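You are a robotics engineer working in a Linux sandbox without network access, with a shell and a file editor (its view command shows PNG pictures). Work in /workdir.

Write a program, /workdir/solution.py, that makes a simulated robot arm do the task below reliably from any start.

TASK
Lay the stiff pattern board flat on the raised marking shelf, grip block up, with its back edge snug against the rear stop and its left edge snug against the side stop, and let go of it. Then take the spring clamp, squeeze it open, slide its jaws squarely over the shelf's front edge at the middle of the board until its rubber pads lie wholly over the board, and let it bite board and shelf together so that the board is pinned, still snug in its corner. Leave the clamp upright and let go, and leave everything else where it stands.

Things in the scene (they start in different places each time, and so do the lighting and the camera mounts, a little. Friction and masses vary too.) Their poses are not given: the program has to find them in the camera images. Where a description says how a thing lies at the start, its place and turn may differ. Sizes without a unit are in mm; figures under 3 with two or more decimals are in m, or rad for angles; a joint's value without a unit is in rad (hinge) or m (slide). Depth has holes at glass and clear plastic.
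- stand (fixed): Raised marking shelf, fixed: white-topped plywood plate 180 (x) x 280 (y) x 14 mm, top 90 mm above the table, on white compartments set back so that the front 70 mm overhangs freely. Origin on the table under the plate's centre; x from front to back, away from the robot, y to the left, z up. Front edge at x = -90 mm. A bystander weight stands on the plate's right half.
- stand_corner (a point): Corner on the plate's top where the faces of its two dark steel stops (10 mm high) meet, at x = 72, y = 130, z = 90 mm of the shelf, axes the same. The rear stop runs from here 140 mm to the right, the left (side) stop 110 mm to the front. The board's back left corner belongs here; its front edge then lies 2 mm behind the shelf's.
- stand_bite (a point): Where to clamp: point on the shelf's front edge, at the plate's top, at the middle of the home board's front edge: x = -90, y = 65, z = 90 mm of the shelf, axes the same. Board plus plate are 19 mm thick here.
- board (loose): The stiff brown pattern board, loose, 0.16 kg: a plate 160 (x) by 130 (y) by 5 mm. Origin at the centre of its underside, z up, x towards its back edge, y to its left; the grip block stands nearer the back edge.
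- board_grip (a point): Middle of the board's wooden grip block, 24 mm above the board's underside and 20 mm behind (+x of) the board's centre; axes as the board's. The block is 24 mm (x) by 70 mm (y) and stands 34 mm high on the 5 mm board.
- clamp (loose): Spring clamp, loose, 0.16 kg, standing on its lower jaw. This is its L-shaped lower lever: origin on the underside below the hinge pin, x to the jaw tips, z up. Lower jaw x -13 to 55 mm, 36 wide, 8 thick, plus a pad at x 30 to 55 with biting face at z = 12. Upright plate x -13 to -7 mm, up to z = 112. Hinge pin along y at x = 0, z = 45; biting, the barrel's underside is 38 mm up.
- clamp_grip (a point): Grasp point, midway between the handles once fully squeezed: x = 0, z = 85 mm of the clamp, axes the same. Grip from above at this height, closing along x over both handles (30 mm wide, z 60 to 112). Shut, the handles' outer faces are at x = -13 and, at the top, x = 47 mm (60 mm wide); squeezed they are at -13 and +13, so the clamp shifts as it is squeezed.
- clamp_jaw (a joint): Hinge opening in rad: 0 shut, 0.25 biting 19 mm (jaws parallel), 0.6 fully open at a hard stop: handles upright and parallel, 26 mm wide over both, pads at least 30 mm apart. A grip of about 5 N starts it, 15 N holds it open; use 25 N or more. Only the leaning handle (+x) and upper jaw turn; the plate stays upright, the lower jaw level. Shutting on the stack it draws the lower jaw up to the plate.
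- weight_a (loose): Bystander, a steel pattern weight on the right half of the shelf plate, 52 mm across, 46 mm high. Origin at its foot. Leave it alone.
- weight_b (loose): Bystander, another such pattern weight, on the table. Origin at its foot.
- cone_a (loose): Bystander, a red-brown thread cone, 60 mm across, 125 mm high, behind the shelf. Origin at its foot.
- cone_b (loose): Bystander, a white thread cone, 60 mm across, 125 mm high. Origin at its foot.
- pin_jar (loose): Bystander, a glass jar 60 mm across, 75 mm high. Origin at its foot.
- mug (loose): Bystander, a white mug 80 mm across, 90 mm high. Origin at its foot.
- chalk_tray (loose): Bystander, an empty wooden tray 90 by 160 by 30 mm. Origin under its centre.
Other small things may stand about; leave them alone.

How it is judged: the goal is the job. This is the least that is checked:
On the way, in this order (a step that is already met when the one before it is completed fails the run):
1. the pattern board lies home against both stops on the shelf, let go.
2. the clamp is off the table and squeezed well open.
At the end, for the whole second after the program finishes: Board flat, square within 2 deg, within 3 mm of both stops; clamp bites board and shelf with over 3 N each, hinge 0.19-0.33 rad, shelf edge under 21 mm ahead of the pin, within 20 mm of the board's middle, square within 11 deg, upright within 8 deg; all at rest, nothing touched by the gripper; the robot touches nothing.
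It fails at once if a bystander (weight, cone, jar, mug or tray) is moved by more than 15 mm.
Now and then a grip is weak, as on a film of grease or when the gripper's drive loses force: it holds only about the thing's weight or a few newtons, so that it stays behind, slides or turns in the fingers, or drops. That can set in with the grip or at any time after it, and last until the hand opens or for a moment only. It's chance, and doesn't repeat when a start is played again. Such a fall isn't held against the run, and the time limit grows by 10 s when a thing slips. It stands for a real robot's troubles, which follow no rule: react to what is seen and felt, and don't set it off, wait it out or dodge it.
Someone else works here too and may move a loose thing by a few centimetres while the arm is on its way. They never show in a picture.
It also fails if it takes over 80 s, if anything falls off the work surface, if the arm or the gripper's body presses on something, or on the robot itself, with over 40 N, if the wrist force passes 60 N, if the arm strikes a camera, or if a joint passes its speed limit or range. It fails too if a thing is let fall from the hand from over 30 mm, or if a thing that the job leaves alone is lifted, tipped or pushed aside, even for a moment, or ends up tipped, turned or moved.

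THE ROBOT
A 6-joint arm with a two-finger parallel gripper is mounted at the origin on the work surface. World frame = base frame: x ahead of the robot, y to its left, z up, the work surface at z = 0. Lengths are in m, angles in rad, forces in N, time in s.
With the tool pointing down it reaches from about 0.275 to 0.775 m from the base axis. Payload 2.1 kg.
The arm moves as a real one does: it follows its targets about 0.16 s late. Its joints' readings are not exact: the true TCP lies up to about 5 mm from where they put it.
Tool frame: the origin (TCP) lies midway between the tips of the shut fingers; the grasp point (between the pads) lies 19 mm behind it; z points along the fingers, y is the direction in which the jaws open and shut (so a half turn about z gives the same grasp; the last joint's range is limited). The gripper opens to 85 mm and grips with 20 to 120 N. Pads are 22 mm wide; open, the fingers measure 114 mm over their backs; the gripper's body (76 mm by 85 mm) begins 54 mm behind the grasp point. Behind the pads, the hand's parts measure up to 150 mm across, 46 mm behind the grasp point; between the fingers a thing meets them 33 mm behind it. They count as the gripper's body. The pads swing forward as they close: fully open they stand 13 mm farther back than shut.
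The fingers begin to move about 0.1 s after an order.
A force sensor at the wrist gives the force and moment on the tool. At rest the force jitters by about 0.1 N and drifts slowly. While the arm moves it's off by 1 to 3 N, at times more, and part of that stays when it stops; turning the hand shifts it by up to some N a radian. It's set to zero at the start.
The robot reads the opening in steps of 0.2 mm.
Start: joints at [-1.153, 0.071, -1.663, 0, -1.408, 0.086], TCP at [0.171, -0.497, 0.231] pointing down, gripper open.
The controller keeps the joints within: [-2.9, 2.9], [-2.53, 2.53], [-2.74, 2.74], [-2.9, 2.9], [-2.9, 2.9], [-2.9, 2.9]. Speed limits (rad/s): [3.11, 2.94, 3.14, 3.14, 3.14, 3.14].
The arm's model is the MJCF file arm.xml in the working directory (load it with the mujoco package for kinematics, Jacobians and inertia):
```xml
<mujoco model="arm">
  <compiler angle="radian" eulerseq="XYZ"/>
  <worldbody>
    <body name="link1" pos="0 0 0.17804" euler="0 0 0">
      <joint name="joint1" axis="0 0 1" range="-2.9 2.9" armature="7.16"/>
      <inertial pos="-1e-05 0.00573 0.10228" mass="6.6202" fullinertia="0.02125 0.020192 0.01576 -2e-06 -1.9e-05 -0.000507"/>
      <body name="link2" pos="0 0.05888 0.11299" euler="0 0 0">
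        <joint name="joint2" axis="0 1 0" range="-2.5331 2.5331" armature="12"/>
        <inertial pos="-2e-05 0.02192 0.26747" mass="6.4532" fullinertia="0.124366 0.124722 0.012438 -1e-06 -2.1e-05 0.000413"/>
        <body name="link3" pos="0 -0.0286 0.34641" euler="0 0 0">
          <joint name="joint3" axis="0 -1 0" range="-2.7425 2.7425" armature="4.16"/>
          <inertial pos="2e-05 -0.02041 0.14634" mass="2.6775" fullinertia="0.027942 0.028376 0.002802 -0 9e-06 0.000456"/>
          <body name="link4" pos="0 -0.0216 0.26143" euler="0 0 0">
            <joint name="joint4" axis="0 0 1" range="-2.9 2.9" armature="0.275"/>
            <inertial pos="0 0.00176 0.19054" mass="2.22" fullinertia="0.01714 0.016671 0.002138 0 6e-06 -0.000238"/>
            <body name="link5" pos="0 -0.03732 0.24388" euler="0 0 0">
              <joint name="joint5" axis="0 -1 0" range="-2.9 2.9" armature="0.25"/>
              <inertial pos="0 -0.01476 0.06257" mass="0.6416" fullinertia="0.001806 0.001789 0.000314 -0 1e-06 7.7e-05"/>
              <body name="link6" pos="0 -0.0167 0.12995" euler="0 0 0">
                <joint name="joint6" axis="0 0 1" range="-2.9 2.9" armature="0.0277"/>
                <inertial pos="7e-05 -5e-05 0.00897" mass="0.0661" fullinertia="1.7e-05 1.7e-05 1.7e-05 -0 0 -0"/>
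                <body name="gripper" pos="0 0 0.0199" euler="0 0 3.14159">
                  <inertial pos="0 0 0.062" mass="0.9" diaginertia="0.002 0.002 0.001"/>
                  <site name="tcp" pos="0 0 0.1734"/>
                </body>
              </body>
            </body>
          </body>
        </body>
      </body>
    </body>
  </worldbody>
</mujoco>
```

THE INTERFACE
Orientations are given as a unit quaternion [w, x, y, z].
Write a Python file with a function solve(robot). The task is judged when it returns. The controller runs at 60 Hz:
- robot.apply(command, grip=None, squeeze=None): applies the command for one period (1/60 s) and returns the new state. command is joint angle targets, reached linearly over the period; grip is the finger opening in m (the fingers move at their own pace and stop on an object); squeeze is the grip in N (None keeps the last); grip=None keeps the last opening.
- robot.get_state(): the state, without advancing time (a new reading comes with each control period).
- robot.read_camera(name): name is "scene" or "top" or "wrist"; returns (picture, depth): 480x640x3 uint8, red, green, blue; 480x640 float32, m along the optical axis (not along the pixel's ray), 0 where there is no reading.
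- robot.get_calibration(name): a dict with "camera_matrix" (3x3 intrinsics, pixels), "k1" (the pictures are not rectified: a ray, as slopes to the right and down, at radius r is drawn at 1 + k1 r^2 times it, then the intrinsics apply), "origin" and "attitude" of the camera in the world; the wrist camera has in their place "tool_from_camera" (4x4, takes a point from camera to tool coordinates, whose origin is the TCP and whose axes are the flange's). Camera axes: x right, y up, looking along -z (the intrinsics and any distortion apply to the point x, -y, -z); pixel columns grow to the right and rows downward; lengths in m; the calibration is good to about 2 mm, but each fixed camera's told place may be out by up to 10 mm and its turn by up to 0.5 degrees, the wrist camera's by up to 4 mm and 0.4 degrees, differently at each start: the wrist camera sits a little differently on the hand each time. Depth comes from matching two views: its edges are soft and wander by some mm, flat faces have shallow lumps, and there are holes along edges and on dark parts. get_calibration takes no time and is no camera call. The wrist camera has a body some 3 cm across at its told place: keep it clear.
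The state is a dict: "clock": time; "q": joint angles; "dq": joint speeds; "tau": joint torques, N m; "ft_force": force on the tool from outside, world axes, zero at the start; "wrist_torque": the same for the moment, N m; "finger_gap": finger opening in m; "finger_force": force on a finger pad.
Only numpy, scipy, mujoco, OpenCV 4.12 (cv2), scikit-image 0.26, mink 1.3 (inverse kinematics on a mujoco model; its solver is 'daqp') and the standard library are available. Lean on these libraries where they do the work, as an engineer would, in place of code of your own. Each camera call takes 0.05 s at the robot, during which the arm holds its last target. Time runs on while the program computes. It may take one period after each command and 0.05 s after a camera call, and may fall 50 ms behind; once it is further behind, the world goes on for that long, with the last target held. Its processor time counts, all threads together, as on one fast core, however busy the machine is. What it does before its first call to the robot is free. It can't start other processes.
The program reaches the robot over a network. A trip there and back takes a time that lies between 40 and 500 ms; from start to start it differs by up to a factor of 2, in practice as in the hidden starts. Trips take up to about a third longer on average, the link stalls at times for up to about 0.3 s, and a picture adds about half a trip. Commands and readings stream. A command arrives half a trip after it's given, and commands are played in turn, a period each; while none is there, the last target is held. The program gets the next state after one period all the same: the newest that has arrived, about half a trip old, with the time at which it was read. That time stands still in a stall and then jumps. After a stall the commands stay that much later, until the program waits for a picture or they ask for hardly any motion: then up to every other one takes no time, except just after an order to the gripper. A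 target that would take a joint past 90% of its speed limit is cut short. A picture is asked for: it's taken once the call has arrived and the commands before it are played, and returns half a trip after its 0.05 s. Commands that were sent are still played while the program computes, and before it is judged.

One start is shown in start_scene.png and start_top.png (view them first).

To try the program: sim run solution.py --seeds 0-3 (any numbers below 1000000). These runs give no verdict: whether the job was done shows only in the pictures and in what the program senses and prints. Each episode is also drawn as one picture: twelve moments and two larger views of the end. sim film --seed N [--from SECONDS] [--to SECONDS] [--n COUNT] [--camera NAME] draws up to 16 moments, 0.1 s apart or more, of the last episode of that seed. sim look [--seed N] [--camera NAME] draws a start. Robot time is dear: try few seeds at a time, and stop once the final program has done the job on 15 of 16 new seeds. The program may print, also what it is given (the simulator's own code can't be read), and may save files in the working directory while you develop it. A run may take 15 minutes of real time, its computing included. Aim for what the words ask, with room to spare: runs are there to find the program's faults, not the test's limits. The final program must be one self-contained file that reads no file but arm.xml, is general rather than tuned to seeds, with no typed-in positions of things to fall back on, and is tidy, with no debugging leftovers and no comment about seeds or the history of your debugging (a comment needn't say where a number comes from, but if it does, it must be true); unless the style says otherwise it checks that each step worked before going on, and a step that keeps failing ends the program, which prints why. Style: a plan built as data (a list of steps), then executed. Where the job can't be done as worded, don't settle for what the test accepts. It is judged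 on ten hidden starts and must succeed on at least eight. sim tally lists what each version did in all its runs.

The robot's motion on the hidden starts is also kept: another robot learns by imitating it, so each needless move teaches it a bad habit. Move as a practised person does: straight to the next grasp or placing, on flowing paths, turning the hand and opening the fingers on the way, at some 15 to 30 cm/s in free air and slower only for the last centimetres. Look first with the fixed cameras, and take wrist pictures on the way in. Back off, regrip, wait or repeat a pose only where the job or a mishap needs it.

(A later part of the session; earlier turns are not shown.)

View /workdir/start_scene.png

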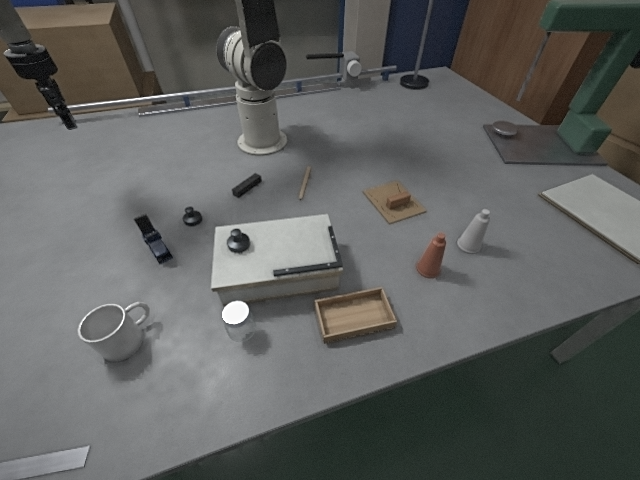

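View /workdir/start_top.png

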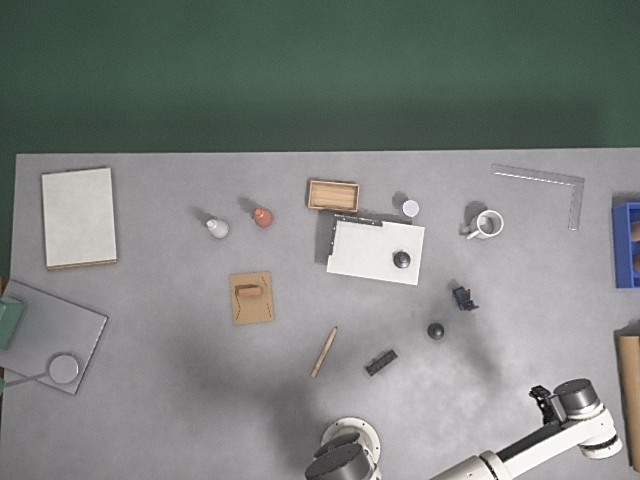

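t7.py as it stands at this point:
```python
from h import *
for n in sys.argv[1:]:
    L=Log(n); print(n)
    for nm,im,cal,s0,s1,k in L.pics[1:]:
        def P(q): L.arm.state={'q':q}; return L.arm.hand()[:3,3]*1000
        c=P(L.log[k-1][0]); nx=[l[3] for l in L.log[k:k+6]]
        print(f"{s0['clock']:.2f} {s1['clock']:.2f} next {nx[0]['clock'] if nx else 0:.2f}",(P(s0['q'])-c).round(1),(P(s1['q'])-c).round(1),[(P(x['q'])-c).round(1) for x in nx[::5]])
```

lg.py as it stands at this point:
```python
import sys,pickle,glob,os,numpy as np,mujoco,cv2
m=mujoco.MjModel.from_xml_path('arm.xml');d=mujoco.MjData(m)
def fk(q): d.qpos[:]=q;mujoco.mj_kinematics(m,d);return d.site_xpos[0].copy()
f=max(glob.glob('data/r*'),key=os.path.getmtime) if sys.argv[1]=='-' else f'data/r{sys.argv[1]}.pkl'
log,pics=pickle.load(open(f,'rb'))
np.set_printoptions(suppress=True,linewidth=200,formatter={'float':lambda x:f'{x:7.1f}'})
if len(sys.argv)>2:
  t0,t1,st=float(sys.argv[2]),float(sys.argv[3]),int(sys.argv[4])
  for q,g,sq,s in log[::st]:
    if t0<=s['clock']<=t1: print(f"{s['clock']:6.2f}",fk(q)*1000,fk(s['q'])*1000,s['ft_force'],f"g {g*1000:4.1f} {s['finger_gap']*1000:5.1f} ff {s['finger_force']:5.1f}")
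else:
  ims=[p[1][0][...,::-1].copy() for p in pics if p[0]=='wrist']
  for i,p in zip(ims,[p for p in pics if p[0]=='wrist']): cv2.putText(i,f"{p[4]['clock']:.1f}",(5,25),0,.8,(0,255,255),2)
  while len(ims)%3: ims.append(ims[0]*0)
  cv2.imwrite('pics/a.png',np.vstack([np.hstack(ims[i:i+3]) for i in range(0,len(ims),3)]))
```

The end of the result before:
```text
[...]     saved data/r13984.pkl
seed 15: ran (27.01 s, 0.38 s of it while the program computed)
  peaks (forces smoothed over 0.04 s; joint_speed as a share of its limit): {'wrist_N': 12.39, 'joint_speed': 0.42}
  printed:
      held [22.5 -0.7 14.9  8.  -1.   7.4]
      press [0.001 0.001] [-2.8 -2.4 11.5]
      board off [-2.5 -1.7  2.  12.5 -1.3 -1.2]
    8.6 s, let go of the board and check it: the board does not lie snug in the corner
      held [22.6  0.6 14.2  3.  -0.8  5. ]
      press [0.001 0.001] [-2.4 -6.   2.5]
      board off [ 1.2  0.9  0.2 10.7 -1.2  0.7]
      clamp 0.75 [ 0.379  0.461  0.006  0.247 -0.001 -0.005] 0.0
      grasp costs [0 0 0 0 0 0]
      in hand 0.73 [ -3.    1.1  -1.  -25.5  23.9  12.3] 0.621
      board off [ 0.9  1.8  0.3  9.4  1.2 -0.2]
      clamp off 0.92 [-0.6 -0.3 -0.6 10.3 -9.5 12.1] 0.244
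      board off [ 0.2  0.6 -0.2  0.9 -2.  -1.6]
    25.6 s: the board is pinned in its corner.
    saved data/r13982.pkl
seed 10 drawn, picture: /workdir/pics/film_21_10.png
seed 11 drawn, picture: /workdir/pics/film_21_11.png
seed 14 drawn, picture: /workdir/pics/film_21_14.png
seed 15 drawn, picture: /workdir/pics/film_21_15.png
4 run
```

```bash
cd /workdir; python t7.py 13980 13982; python lg.py 13980 5.5 8.6 5; python lg.py 13980; cp pics/a.png pics/b.png; python lg.py 13982
```

View /workdir/pics/b.png

```text
13980
2.19 2.50 next 2.62 [-15.6 -20.3  12.9] [-0.  -0.5  0.8] [array([ 0.1, -0.5,  0.7]), array([ 0. , -0.5,  0.5])]
6.34 6.63 next 6.69 [-6.8 -8.2  7.3] [-0.1 -0.9  1.6] [array([ 0.1, -0.8,  1.7]), array([ 0.1, -0.7,  1.4])]
8.50 8.81 next 8.82 [-2.1 -0.8 -0.5] [0.5 0.2 0.4] [array([0.5, 0.2, 0.4]), array([0.4, 0.2, 0.3])]
9.52 9.85 next 9.95 [  0.8   1.9 -18.4] [-0.2  0.2 -0.9] [array([-0.2,  0.1, -0.6]), array([-0.2,  0. , -0.5])]
12.25 12.53 next 12.54 [2.2 0.5 1.8] [0.2 0.  0.2] [array([0.2, 0. , 0.2]), array([0.1, 0. , 0. ])]
14.37 14.69 next 14.71 [ 0.4 -0.2  0.4] [0.4 0.1 0.2] [array([0.4, 0.1, 0.2]), array([0.4, 0.2, 0.2])]
16.52 16.88 next 16.88 [ 21.2 -40.8   1.6] [-0.2 -0.7  0.1] [array([-0.2, -0.7,  0.1]), array([ 0.1, -0.7,  0.1])]
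20.80 21.12 next 21.23 [ 0.4 19.2 -0.8] [0.2 0.7 0.5] [array([0.1, 0.7, 0.4]), array([0.1, 0.7, 0.4])]
25.01 25.26 next 25.30 [-6.2  1.2 -5.9] [ 0.1 -0.1 -0.2] [array([-0.1, -0.3, -0.8]), array([-0.2, -0.5, -1.2])]
28.21 28.48 next 28.62 [-3.   0.1 -4.1] [-0.4  0.  -0.4] [array([-0.2,  0. , -0. ]), array([-0.1,  0. ,  0. ])]
32.41 32.69 next 32.71 [-6.3  1.5 -6.9] [-0.  -0.2 -0.5] [array([-0.1, -0.2, -0.7]), array([-0.2, -0.4, -1.1])]
35.82 36.17 next 36.31 [-16.4  -0.6 -23.3] [-0.6  0.  -0.7] [array([-0.3,  0. , -0.1]), array([-0.2,  0. ,  0. ])]
40.34 40.61 next 0.00 [ 0.5 -0.2 -6.4] [ 0.2 -0.1  0.4] []
13982
2.42 2.60 next 2.71 [-4.7 -0.4 -0.6] [-0.5  0.1 -0.4] [array([-0.2, -0. ,  0.1]), array([-0.1, -0.1,  0.2])]
6.49 6.88 next 6.89 [ 1.2 -2.5  4.8] [ 0.3 -0.6  0.5] [array([ 0.2, -0.6,  0.4]), array([ 0.2, -0.4,  0.3])]
8.36 8.56 next 8.57 [ 0.4  0.4 -0.1] [ 0.1  0.1 -0.1] [array([ 0.1,  0.1, -0.1]), array([ 0.1,  0.1, -0.1])]
9.18 9.66 next 9.76 [ -2.6  -3.6 -47.6] [-0.3 -0.1 -0.6] [array([-0.2, -0.1, -0.3]), array([-0.1, -0. , -0.2])]
12.01 12.18 next 12.19 [1.7 0.4 1.1] [0.4 0.1 0.2] [array([0.3, 0.1, 0.2]), array([0.2, 0. , 0.1])]
14.02 14.19 next 14.21 [ 0.1 -0.1  0.2] [0.2 0.1 0.2] [array([0.2, 0.1, 0.2]), array([0.2, 0.1, 0.2])]
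16.48 16.68 next 16.68 [ 1.2 -6.4  1.3] [-0.  -0.6  0.8] [array([-0. , -0.6,  0.8]), array([ 0.2, -0.4,  1.1])]
20.98 21.17 next 21.23 [0.7 1.7 0.6] [0.1 0.8 0.2] [array([0.1, 0.7, 0.2]), array([0. , 0.6, 0.1])]
25.28 25.60 next 0.00 [  0.7  -0.4 -15.2] [ 0.3 -0.   0.8] []
  5.53 [  544.0   -41.6   172.9] [  477.4  -132.3   169.9] [    0.3     1.0    -0.0] g  0.0  23.3 ff  39.6
  5.61 [  557.7   -23.3   171.0] [  489.6  -115.9   173.1] [   -0.7     0.2    -0.6] g  0.0  23.3 ff  39.6
  5.70 [  570.7    -6.0   165.0] [  504.6   -95.6   174.4] [   -0.6    -1.0    -1.3] g  0.0  23.3 ff  39.6
  5.78 [  583.0    10.5   155.0] [  517.0   -78.8   174.6] [   -0.4    -0.7    -1.3] g  0.0  23.3 ff  39.6
  5.86 [  594.1    25.3   143.9] [  530.9   -60.2   174.6] [    0.2    -0.5    -0.4] g  0.0  23.3 ff  39.6
  5.95 [  601.7    35.5   135.6] [  546.3   -39.7   174.0] [    0.4     0.1    -1.0] g  0.0  23.3 ff  39.6
  6.03 [  604.9    39.7   131.7] [  558.3   -23.5   171.6] [   -0.0    -0.3    -1.1] g  0.0  23.3 ff  39.6
  6.09 [  605.4    40.4   131.0] [  568.8    -9.5   167.0] [   -0.0     0.1     0.1] g  0.0  23.3 ff  39.6
  6.19 [  605.4    40.4   131.0] [  583.3    10.2   155.9] [    0.2     0.6    -0.5] g  0.0  23.3 ff  39.6
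  6.28 [  605.4    40.4   131.0] [  593.2    24.1   145.3] [    0.7     0.6    -1.6] g  0.0  23.3 ff  39.6
  6.69 [  605.4    40.4   131.0] [  605.5    39.5   132.7] [   -0.0     0.3    -1.1] g  0.0  23.3 ff  39.6
  6.75 [  605.8    40.4   130.8] [  605.5    39.7   132.4] [   -0.1     0.4    -1.0] g  0.0  23.3 ff  39.6
  6.87 [  608.7    40.5   129.1] [  605.5    39.9   131.7] [   -0.0     0.4    -1.3] g  0.0  23.3 ff  39.6
  6.95 [  614.8    40.6   125.5] [  605.4    40.1   131.4] [    0.1     0.4    -1.3] g  0.0  23.3 ff  39.6
  7.03 [  621.9    40.8   121.3] [  605.8    40.2   131.1] [   -0.2     0.4    -1.1] g  0.0  23.3 ff  39.6
  7.10 [  628.4    41.1   117.3] [  607.5    40.5   130.6] [   -0.7     0.0    -0.8] g  0.0  23.3 ff  39.6
  7.17 [  632.2    41.5   114.1] [  611.5    40.9   128.8] [   -0.8     0.3    -0.7] g  0.0  23.3 ff  39.6
  7.28 [  633.7    42.1   111.7] [  618.0    41.0   123.7] [    0.0     0.4    -0.9] g  0.0  23.3 ff  39.6
  7.36 [  634.6    42.7   109.5] [  622.8    41.1   120.2] [   -0.1     0.5    -1.8] g  0.0  23.3 ff  39.6
  7.45 [  635.6    43.3   107.2] [  628.5    41.2   116.2] [    0.1     0.4    -1.1] g  0.0  23.3 ff  39.6
  7.53 [  636.5    43.9   105.2] [  631.3    41.5   113.1] [    0.2     0.2    -1.6] g  0.0  23.3 ff  39.6
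  7.59 [  637.5    44.5   104.0] [  632.8    41.7   111.2] [    0.0     0.3    -1.4] g  0.0  23.3 ff  39.6
  7.69 [  638.6    45.2   103.7] [  634.5    42.1   109.2] [   -0.0     0.4    -0.9] g  0.0  23.3 ff  39.6
  7.77 [  639.6    45.9   103.6] [  635.5    42.7   107.7] [    0.1    -0.1    -0.9] g  0.0  23.3 ff  39.6
  7.86 [  640.6    46.6   103.6] [  636.6    43.6   105.7] [    0.2     0.2    -1.3] g  0.0  23.3 ff  39.6
  7.95 [  641.4    47.1   103.5] [  637.0    44.5   104.1] [   -6.9     0.6     0.5] g  0.0  23.3 ff  39.7
  8.01 [  641.7    47.3   103.5] [  637.1    45.0   103.5] [   -9.7     0.0     0.9] g  0.0  23.3 ff  39.9
  8.12 [  641.8    47.3   103.5] [  637.4    45.8   102.9] [  -14.8    -0.6     1.9] g  0.0  23.3 ff  40.1
  8.20 [  641.8    47.3   103.5] [  637.5    46.1   102.8] [  -20.9    -4.4     7.8] g  0.0  23.3 ff  41.0
  8.28 [  641.8    47.3   103.5] [  637.5    46.1   102.9] [  -24.7    -6.0    10.2] g 60.0  23.3 ff  41.3
  8.37 [  641.8    47.3   103.5] [  637.5    46.1   102.9] [  -26.4    -6.5    10.8] g 60.0  23.3 ff  41.4
  8.44 [  641.8    47.3   103.5] [  637.5    46.1   102.9] [  -26.7    -6.6    10.6] g 60.0  23.3 ff  41.4
  8.50 [  641.8    47.3   103.5] [  639.7    46.5   103.0] [   -1.9    -1.8    -2.0] g 60.0  28.1 ff   2.4
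```

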